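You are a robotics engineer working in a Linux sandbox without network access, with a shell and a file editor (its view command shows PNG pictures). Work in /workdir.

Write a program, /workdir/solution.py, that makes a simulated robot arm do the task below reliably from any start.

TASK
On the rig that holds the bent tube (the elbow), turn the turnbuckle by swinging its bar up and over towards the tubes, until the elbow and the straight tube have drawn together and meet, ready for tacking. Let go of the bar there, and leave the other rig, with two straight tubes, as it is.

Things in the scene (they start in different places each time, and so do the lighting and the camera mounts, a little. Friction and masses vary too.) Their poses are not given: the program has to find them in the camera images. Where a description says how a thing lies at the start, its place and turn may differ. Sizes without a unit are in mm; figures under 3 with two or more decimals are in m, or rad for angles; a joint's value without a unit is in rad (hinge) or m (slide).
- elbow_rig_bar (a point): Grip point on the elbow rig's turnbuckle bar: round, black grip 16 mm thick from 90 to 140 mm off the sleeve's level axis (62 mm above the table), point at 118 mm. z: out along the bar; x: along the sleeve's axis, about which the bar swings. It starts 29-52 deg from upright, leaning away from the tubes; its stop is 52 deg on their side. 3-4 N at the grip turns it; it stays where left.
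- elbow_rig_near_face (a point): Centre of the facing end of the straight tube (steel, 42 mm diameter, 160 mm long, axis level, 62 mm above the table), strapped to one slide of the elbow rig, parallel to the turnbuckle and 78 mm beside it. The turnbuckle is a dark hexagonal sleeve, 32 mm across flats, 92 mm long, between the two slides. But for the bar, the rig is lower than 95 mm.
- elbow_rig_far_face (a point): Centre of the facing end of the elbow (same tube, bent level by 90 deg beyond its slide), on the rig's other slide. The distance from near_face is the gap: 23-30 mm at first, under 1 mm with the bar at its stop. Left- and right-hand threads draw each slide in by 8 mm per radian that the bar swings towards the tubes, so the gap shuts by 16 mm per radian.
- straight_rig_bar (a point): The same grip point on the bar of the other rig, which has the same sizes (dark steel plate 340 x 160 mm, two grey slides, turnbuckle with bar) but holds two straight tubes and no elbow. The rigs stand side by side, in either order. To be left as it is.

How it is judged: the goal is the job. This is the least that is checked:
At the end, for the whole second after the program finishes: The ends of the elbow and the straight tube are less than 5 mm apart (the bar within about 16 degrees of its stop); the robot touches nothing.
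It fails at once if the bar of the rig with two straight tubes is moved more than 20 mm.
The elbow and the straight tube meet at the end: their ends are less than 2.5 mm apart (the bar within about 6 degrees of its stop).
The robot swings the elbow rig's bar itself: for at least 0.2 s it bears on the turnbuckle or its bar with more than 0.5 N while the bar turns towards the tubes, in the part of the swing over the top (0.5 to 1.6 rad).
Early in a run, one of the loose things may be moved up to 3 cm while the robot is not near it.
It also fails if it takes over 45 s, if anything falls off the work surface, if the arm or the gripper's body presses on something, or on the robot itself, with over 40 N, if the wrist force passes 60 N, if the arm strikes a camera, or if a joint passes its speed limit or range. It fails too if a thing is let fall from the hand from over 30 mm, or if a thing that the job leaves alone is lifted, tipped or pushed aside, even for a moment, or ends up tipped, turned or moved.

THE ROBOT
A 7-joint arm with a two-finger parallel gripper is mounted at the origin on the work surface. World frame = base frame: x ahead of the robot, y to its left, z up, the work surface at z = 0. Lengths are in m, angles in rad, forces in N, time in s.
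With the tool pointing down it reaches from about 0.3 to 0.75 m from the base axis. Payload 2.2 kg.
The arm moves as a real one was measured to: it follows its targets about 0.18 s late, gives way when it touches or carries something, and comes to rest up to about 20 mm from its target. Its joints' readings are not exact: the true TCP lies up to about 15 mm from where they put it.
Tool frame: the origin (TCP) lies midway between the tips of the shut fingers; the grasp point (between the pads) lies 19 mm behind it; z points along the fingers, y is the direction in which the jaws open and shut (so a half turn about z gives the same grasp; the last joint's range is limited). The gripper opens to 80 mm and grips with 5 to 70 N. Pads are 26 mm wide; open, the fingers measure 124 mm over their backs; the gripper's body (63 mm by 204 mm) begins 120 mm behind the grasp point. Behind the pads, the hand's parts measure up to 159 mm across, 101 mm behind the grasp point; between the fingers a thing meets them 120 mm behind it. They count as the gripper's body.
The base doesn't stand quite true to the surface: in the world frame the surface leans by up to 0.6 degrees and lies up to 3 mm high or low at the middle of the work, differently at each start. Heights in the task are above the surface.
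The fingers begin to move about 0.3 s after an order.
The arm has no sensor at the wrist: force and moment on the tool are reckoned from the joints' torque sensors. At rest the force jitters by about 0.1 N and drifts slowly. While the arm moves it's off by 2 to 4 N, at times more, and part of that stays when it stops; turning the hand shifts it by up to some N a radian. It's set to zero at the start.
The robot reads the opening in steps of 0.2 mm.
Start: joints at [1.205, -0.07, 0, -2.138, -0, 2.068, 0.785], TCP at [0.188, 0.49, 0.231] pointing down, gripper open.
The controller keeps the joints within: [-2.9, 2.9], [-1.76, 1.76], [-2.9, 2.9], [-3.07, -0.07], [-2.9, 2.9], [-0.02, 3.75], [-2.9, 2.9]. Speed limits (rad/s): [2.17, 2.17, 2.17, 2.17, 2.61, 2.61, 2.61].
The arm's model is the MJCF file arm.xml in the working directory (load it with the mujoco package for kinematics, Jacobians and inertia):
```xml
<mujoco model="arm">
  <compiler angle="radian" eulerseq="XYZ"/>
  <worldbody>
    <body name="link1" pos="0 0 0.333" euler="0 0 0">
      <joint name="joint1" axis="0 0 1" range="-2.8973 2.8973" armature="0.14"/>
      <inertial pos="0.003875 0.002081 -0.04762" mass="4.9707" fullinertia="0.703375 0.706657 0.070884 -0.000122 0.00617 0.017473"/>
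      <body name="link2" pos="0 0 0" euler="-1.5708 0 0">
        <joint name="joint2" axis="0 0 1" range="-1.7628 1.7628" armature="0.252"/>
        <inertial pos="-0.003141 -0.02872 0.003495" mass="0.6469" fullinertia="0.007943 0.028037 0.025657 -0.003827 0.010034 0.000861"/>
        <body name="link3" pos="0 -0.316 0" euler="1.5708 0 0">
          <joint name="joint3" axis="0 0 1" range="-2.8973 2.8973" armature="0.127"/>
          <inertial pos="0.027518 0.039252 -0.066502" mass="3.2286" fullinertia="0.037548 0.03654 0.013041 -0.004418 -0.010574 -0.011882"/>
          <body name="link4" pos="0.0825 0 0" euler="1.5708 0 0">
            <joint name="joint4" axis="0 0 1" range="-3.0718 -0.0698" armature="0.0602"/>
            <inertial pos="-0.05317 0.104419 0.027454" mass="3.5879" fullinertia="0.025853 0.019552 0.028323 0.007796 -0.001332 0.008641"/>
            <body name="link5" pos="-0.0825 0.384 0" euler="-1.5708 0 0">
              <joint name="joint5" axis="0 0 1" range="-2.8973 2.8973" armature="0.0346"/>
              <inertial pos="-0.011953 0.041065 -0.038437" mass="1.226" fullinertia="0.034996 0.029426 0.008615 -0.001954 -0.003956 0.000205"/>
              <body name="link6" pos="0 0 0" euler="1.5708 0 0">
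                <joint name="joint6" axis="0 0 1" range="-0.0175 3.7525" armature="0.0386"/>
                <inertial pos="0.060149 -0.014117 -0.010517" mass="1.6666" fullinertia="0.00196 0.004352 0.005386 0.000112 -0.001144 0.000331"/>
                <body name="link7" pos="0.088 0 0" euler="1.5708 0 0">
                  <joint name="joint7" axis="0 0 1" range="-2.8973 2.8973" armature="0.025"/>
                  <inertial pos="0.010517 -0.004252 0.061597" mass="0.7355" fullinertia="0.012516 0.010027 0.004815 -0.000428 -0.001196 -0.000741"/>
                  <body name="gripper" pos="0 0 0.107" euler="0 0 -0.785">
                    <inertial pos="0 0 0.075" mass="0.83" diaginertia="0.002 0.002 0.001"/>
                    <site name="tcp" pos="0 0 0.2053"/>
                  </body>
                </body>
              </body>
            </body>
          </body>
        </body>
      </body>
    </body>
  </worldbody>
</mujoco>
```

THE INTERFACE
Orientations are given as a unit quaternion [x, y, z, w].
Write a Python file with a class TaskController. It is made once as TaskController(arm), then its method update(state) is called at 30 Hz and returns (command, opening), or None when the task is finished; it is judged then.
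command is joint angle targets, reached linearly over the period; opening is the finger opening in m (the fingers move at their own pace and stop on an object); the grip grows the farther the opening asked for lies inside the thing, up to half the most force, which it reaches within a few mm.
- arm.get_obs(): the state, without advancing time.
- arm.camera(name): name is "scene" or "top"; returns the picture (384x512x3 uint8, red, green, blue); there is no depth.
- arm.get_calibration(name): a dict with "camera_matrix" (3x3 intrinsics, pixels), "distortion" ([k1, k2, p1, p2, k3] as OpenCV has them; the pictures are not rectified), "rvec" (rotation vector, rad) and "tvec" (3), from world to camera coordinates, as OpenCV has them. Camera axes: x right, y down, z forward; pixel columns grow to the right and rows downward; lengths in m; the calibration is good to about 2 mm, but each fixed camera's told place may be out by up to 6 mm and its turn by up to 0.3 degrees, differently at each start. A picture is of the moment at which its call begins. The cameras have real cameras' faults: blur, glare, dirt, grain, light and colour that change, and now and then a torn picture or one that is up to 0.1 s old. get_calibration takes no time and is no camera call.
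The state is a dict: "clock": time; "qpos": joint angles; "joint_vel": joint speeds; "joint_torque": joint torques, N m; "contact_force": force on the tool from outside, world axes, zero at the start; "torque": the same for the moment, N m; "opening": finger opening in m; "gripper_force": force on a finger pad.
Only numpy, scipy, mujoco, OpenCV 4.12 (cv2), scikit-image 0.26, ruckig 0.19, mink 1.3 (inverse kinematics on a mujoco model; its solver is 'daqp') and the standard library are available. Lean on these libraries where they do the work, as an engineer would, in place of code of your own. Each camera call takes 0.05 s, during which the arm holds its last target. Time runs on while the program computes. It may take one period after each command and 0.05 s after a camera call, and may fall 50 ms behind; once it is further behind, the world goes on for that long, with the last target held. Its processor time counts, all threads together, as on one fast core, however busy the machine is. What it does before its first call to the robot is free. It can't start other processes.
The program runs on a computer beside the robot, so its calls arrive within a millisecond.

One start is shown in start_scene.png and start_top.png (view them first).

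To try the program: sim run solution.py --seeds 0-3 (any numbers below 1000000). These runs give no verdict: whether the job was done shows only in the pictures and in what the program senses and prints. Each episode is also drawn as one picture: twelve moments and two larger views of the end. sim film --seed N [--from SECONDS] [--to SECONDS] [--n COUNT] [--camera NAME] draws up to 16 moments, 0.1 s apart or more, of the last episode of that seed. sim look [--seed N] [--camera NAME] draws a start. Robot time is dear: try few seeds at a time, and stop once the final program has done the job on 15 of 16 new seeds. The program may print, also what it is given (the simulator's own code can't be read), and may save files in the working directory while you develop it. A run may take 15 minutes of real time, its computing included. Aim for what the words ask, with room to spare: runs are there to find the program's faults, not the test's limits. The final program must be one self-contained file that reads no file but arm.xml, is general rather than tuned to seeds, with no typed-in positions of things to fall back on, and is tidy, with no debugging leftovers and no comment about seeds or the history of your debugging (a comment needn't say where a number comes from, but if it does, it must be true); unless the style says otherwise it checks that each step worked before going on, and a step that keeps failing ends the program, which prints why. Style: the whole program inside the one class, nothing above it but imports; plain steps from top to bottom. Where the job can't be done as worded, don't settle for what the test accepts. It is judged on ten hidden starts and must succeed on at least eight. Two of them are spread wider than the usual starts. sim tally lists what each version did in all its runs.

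View /workdir/start_scene.png

View /workdir/start_top.png

```bash
cd /workdir; ls -la; sim --help; sim run --help; sim look --help; nproc
```

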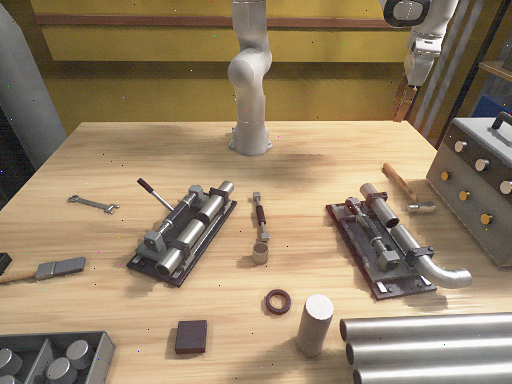

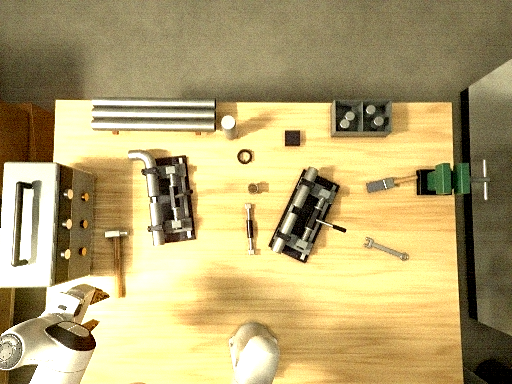

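```text
total 748
drwxr-xr-x  3 agent agent   4096 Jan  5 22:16 .
drwxr-xr-x 23 root  root    4096 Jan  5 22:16 ..
-rw-r--r--  1 agent agent   2537 Jan  1  1970 arm.xml
drwxr-xr-x  2 agent agent   4096 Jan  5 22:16 pics
-rw-r--r--  1 agent agent 373468 Jan  1  1970 start_scene.png
-rw-r--r--  1 agent agent 371513 Jan  1  1970 start_top.png
usage: sim [-h] {run,look,film,tally} ...

positional arguments:
  {run,look,film,tally}

options:
  -h, --help            show this help message and exit
usage: sim run [-h] [--seeds SEEDS] [--film] program

positional arguments:
  program

options:
  -h, --help     show this help message and exit
  --seeds SEEDS
  --film
usage: sim look [-h] [--seed SEED] [--camera CAMERA]

options:
  -h, --help       show this help message and exit
  --seed SEED
  --camera CAMERA
4
```

```bash
cd /workdir; mkdir -p data; cat > grab.py <<'E'
import numpy as np, pickle, os, time
class TaskController:
    def __init__(s, arm): s.arm=arm
    def update(s, st):
        d={n:dict(cal=s.arm.get_calibration(n),im=[]) for n in('scene','top')}
        for i in range(5):
            for n in d: d[n]['im'].append(s.arm.camera(n))
        f='data/g%d.pkl'%time.time_ns()
        pickle.dump(d,open(f,'wb')); print(f)
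        print(st,[d[n]['cal'] for n in d])
        return None
E
sim run grab.py --seeds 0-1; sim look --seed 2; ls pics data; sim tally
```

```text
seed 0: ran (1.8 s)
  peaks (forces smoothed over 0.04 s; joint_speed as a share of its limit): {'wrist_N': 0.05, 'joint_speed': 0.0}
  printed:
    data/g1799187829812230896.pkl
    {'clock': 0.0, 'qpos': array([ 1.20498642e+00, -6.34202976e-02,  2.63979956e-05, -2.13730492e+00,
           -2.27191821e-07,  2.06791460e+00,  7.85025774e-01]), 'joint_vel': array([-0.00064079, -0.00097977, -0.00036039, -0.00041184,  0.00033709,
            0.00083275, -0.0001271 ]), 'joint_torque': array([ -0.06416703, -29.10927774,  -0.123088  ,  23.06951283,
             0.55914479,   2.50837514,  -0.04558657]), 'contact_force': array([0., 0., 0.]), 'torque': array([-0.00144696, -0.00093594, -0.00217645]), 'gripper_force': 0.0, 'opening': 0.08055} [{'camera_matrix': array([[294.144,   0.   , 255.5  ],
           [  0.   , 294.144, 191.5  ],
           [  0.   ,   0.   ,   1.   ]]), 'distortion': array([0., 0., 0., 0., 0.]), 'rvec': array([ 1.77328081,  1.66720783, -0.71988542]), 'tvec': array([-0.0375229 , -0.24208535,  1.24307345])}, {'camera_matrix': array([[327.36,   0.  , 257.98],
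           [  0.  , 327.36, 202.62],
           [  0.  ,   0.  ,   1.  ]]), 'distortion': array([0.0384, 0.    , 0.    , 0.    , 0.    ]), 'rvec': array([ 2.17120383, -2.18752326,  0.08313553]), 'tvec': array([-0.0082511 ,  0.53987972,  1.25019179])}]
seed 1: ran (1.8 s)
  peaks (forces smoothed over 0.04 s; joint_speed as a share of its limit): {'wrist_N': 0.03, 'joint_speed': 0.0}
  printed:
    data/g1799187829826729536.pkl
    {'clock': 0.0, 'qpos': array([ 1.20500282e+00, -6.33804391e-02,  3.10239350e-06, -2.13731743e+00,
            4.14520727e-06,  2.06796072e+00,  7.84992922e-01]), 'joint_vel': array([-5.78777472e-04, -9.05989788e-05,  7.98680669e-04,  6.44015071e-04,
            3.36357536e-04,  5.63315275e-04,  5.16318829e-04]), 'joint_torque': array([ -0.22542483, -28.88250975,  -0.28821793,  23.14029314,
             0.56329728,   2.53070476,  -0.04552834]), 'contact_force': array([0., 0., 0.]), 'torque': array([ 0.00214774, -0.00491394,  0.00145384]), 'gripper_force': 0.0, 'opening': 0.08055} [{'camera_matrix': array([[294.144,   0.   , 255.5  ],
           [  0.   , 294.144, 191.5  ],
           [  0.   ,   0.   ,   1.   ]]), 'distortion': array([0., 0., 0., 0., 0.]), 'rvec': array([ 1.78186986,  1.58540242, -0.73156209]), 'tvec': array([-0.07457783, -0.22583054,  1.22843818])}, {'camera_matrix': array([[327.36,   0.  , 257.98],
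           [  0.  , 327.36, 202.62],
           [  0.  ,   0.  ,   1.  ]]), 'distortion': array([0.0384, 0.    , 0.    , 0.    , 0.    ]), 'rvec': array([ 2.15740866, -2.20146963,  0.08734243]), 'tvec': array([0.01358866, 0.53639215, 1.268839  ])}]
2 run
picture: /workdir/pics/look_1.png
data:
g1799187829812230896.pkl
g1799187829826729536.pkl

pics:
look_1.png
version 1, grab.py: 2 runs, on seeds 0-1; peak wrist force 0 N, highest fall 0 mm, largest shift of a thing to be left alone 0 mm
The program as it stands hasn't run.
```

```bash
cd /workdir; rm data/*; sed -i '/print(st/d' grab.py; sed -i 's/range(5)/range(4)/' grab.py; sim run grab.py --seeds 0-15 > log.txt; python3 - <<'E'
import re,os,pickle,numpy as np,cv2
t=open('log.txt').read()
for s,f in re.findall(r'seed (\d+):.*?(data/g\d+.pkl)',t,re.S): os.rename(f,f'data/s{s}.pkl')
for n,(x0,x1,y0,y1) in dict(top=(100,400,110,310),scene=(70,490,130,340)).items():
  for k in range(2):
    ims=[]
    for s in range(8*k,8*k+8):
        d=pickle.load(open(f'data/s{s}.pkl','rb'))
        im=np.median(d[n]['im'],0).astype(np.uint8)[y0:y1,x0:x1]
        ims.append(cv2.resize(im,None,fx=2.2,fy=2.2,interpolation=cv2.INTER_CUBIC))
    cv2.imwrite(f'{n}{k}.png',np.vstack([np.hstack(ims[i:i+2]) for i in range(0,8,2)])[...,::-1])
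E
```

View /workdir/pics/look_1.png

View /workdir/top0.png

View /workdir/scene0.png

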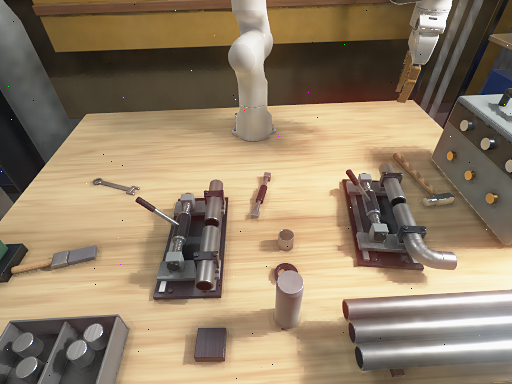

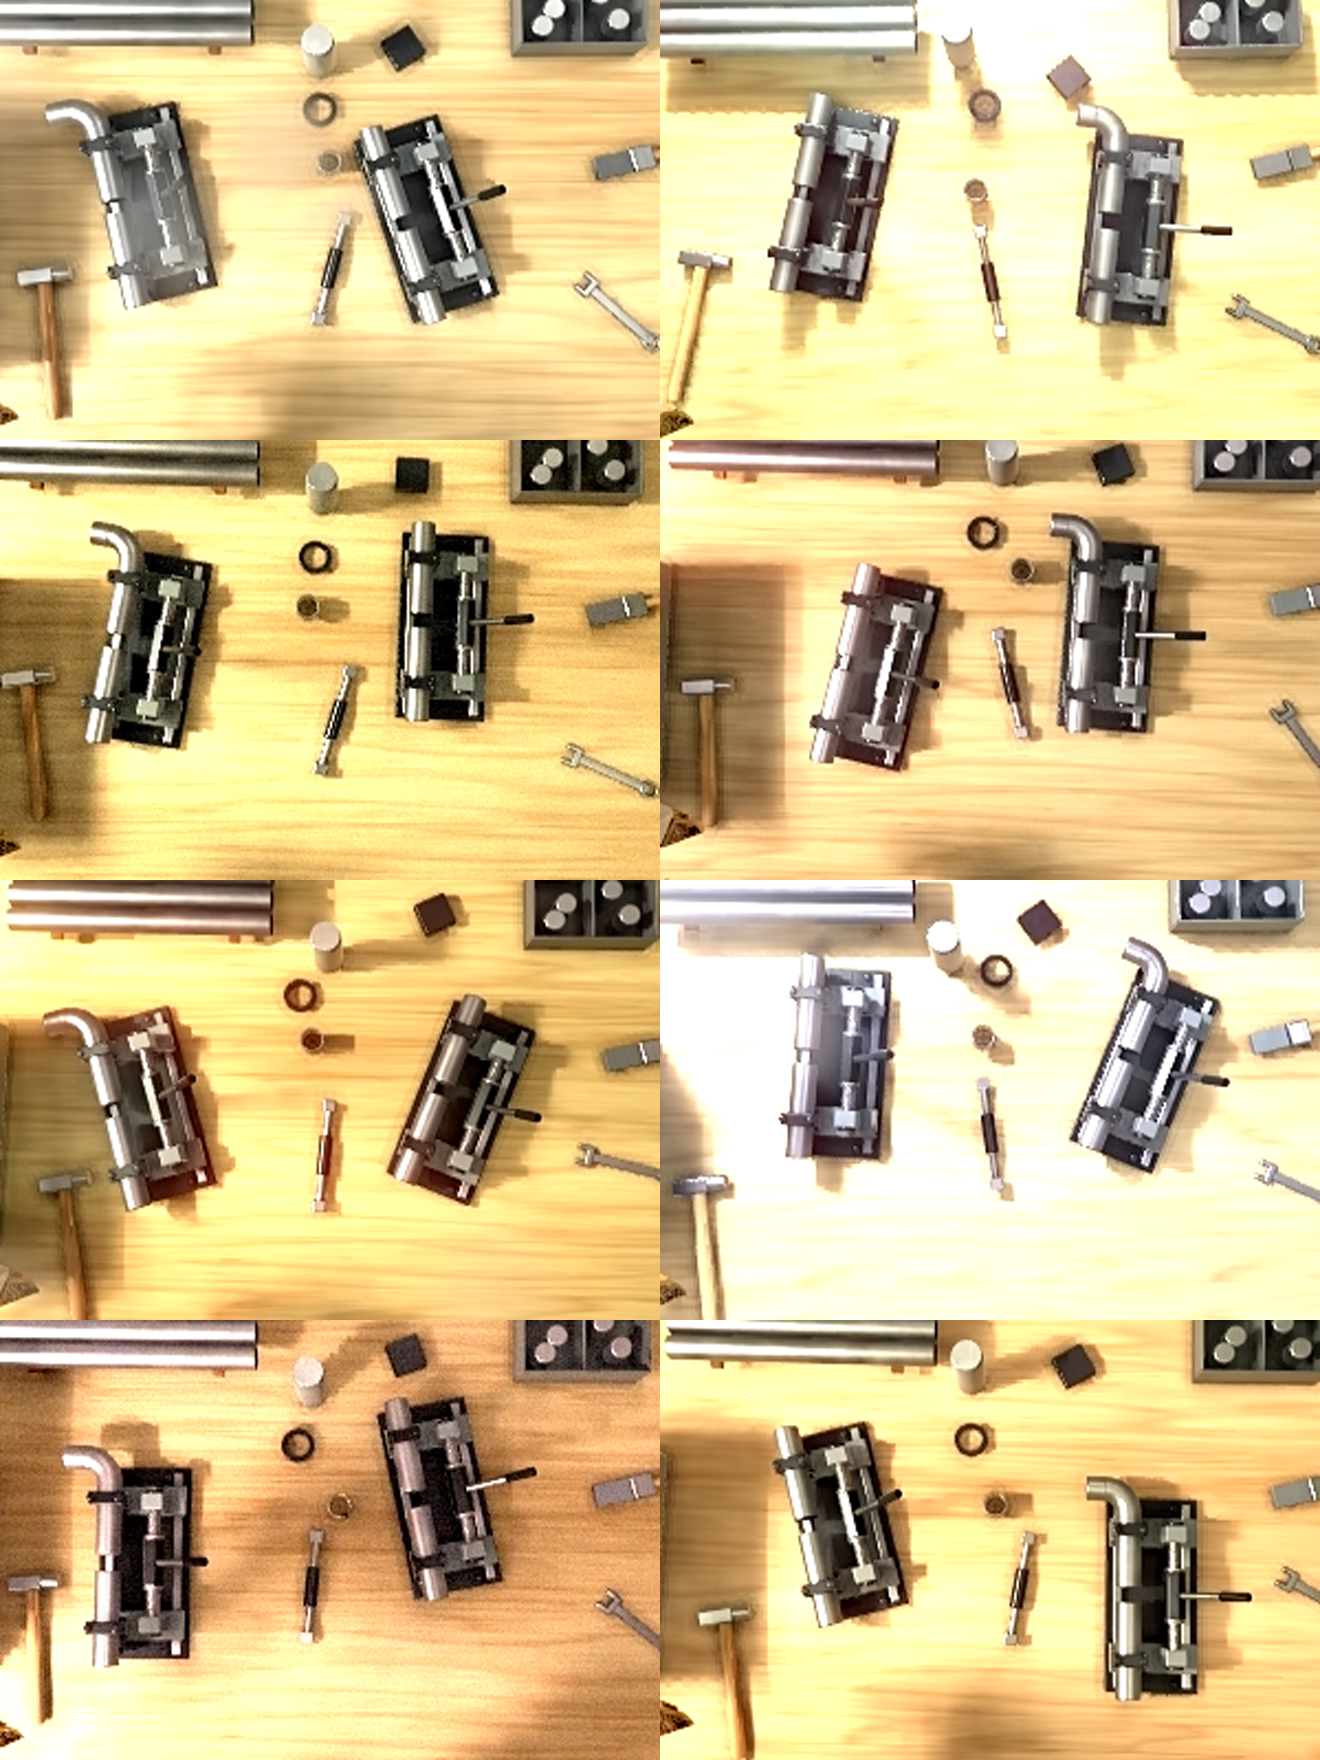

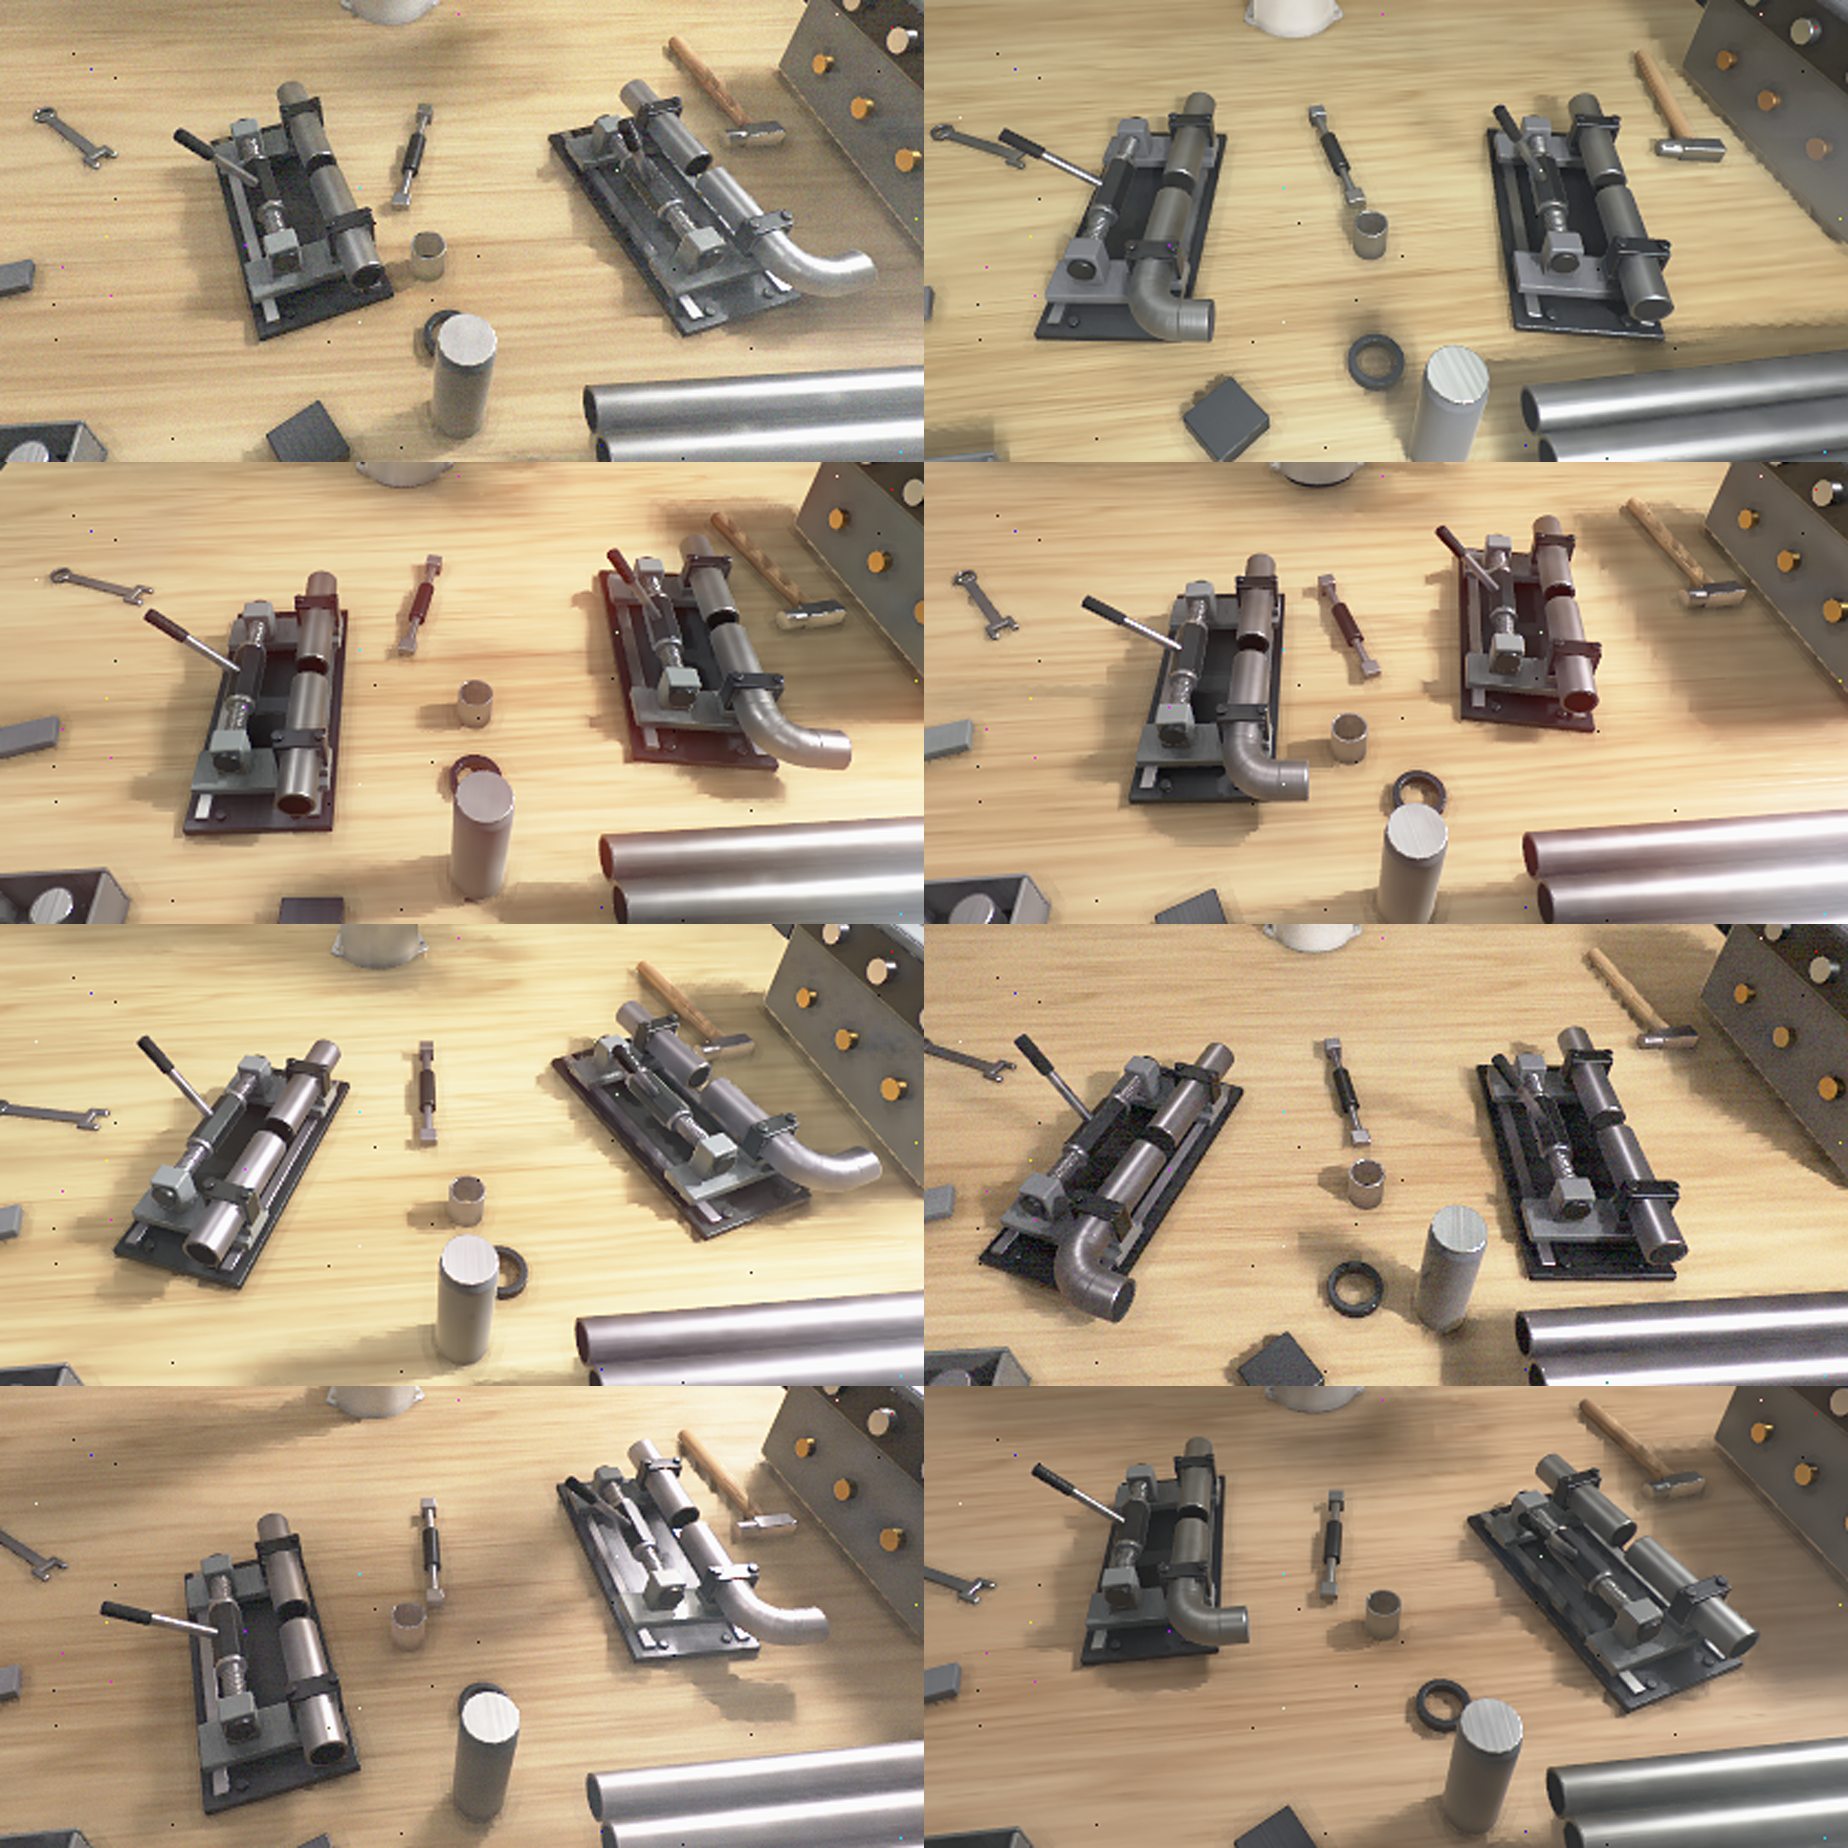

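View /workdir/top1.png

```bash
cd /workdir; python3 - <<'E'
import pickle,numpy as np,cv2
def g(s,n,x0,x1,y0,y1,f):
    d=pickle.load(open(f'data/s{s}.pkl','rb'))
    im=np.mean(d[n]['im'],0).astype(np.uint8)[y0:y1,x0:x1]
    return cv2.resize(im,None,fx=f,fy=f,interpolation=cv2.INTER_CUBIC)[...,::-1]
cv2.imwrite('z.png',np.hstack([g(3,'scene',360,480,0,130,6),g(1,'scene',100,230,160,290,6)]))
for s in range(4):
  d=pickle.load(open(f'data/s{s}.pkl','rb'))
  for n in d:
    c=d[n]['cal'];R=cv2.Rodrigues(c['rvec'])[0];print(n,-R.T@c['tvec'])
E
```

View /workdir/z.png

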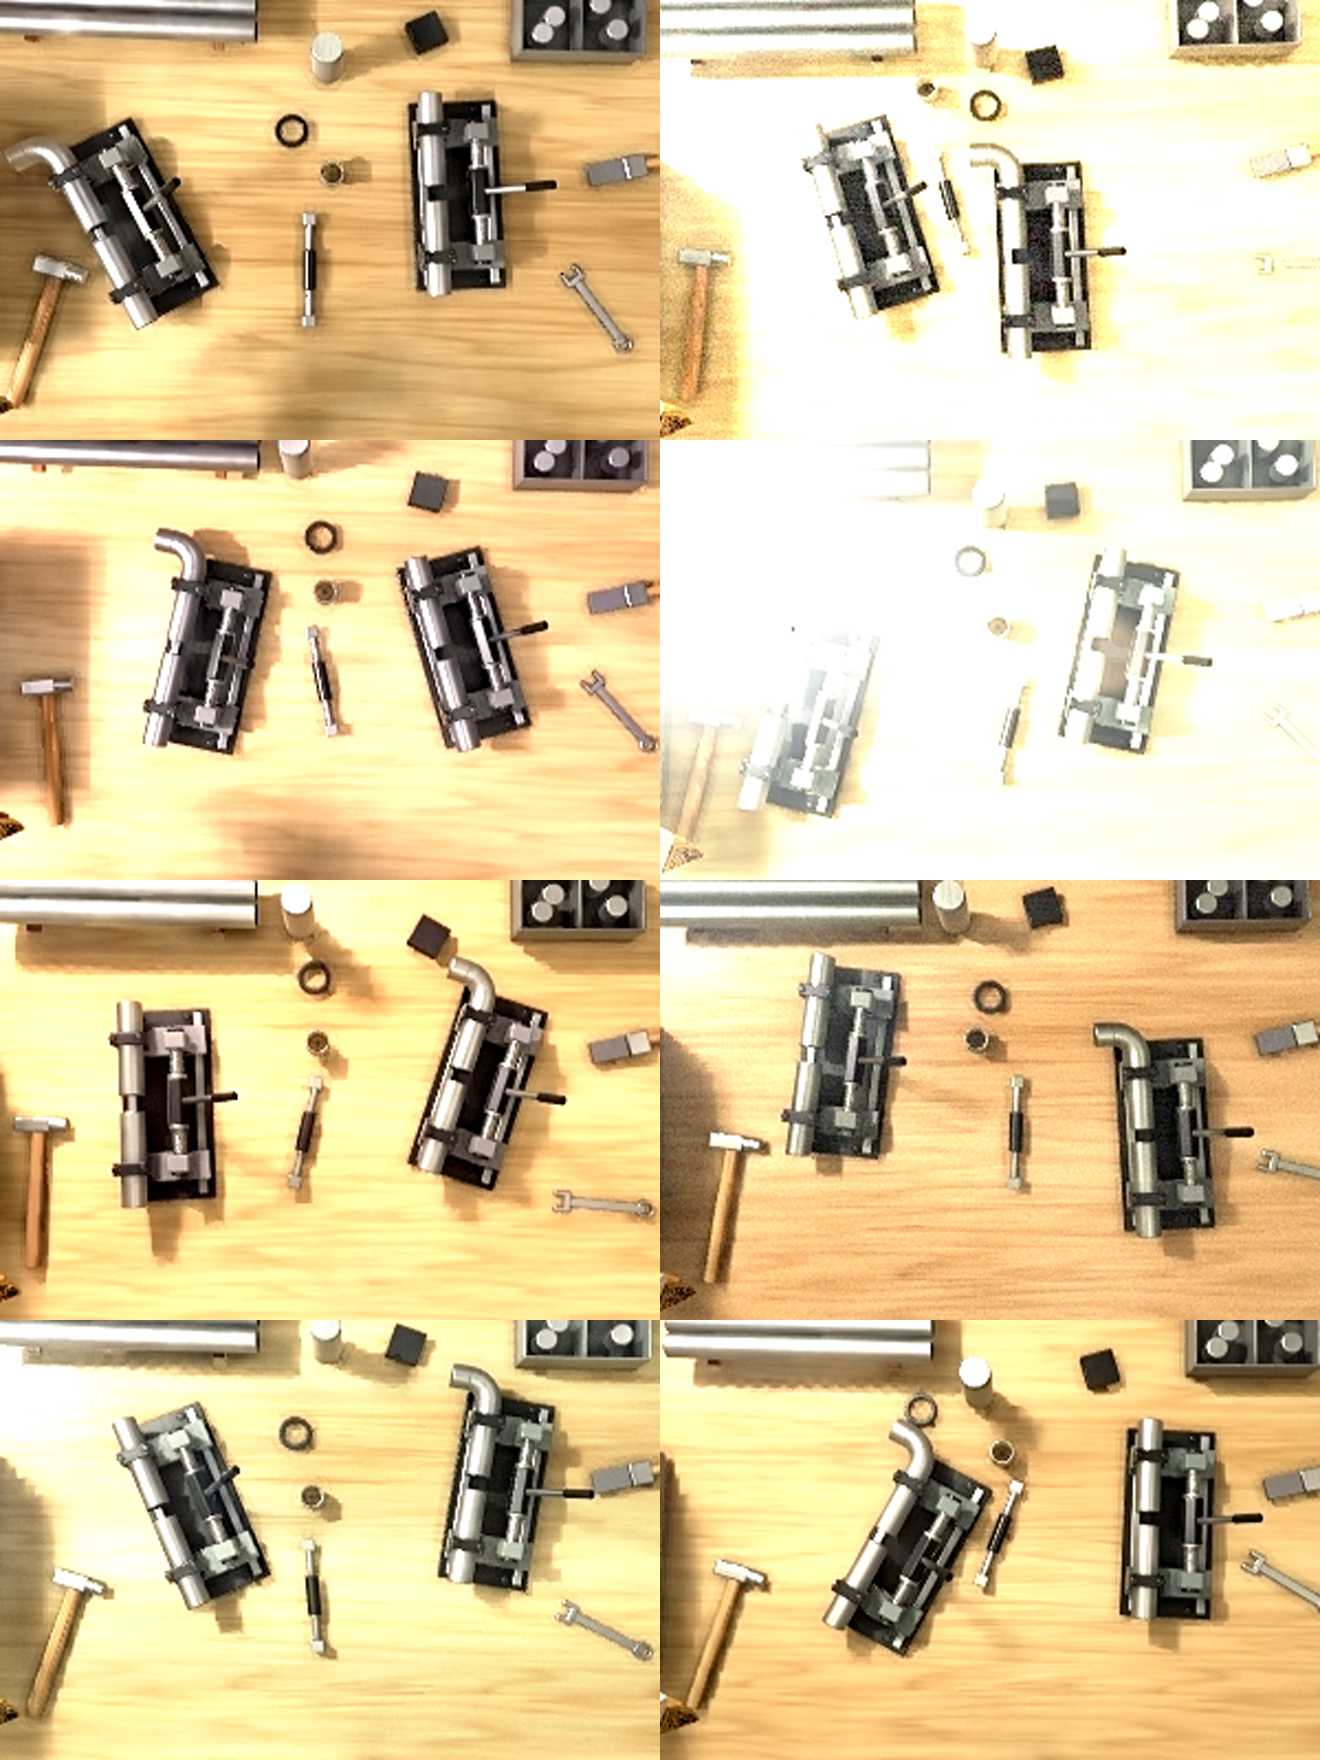

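```text
scene [ 1.07857989 -0.04199338  0.66343565]
top [ 0.43892652 -0.01591547  1.28903371]
scene [ 1.08638665 -0.05937474  0.6179485 ]
top [0.43203117 0.00254898 1.30812697]
scene [ 1.09662969 -0.03663128  0.64702425]
top [0.43031817 0.0096814  1.31212462]
scene [ 1.09054854 -0.04945286  0.65130986]
top [ 0.43263356 -0.00178806  1.31051378]
```

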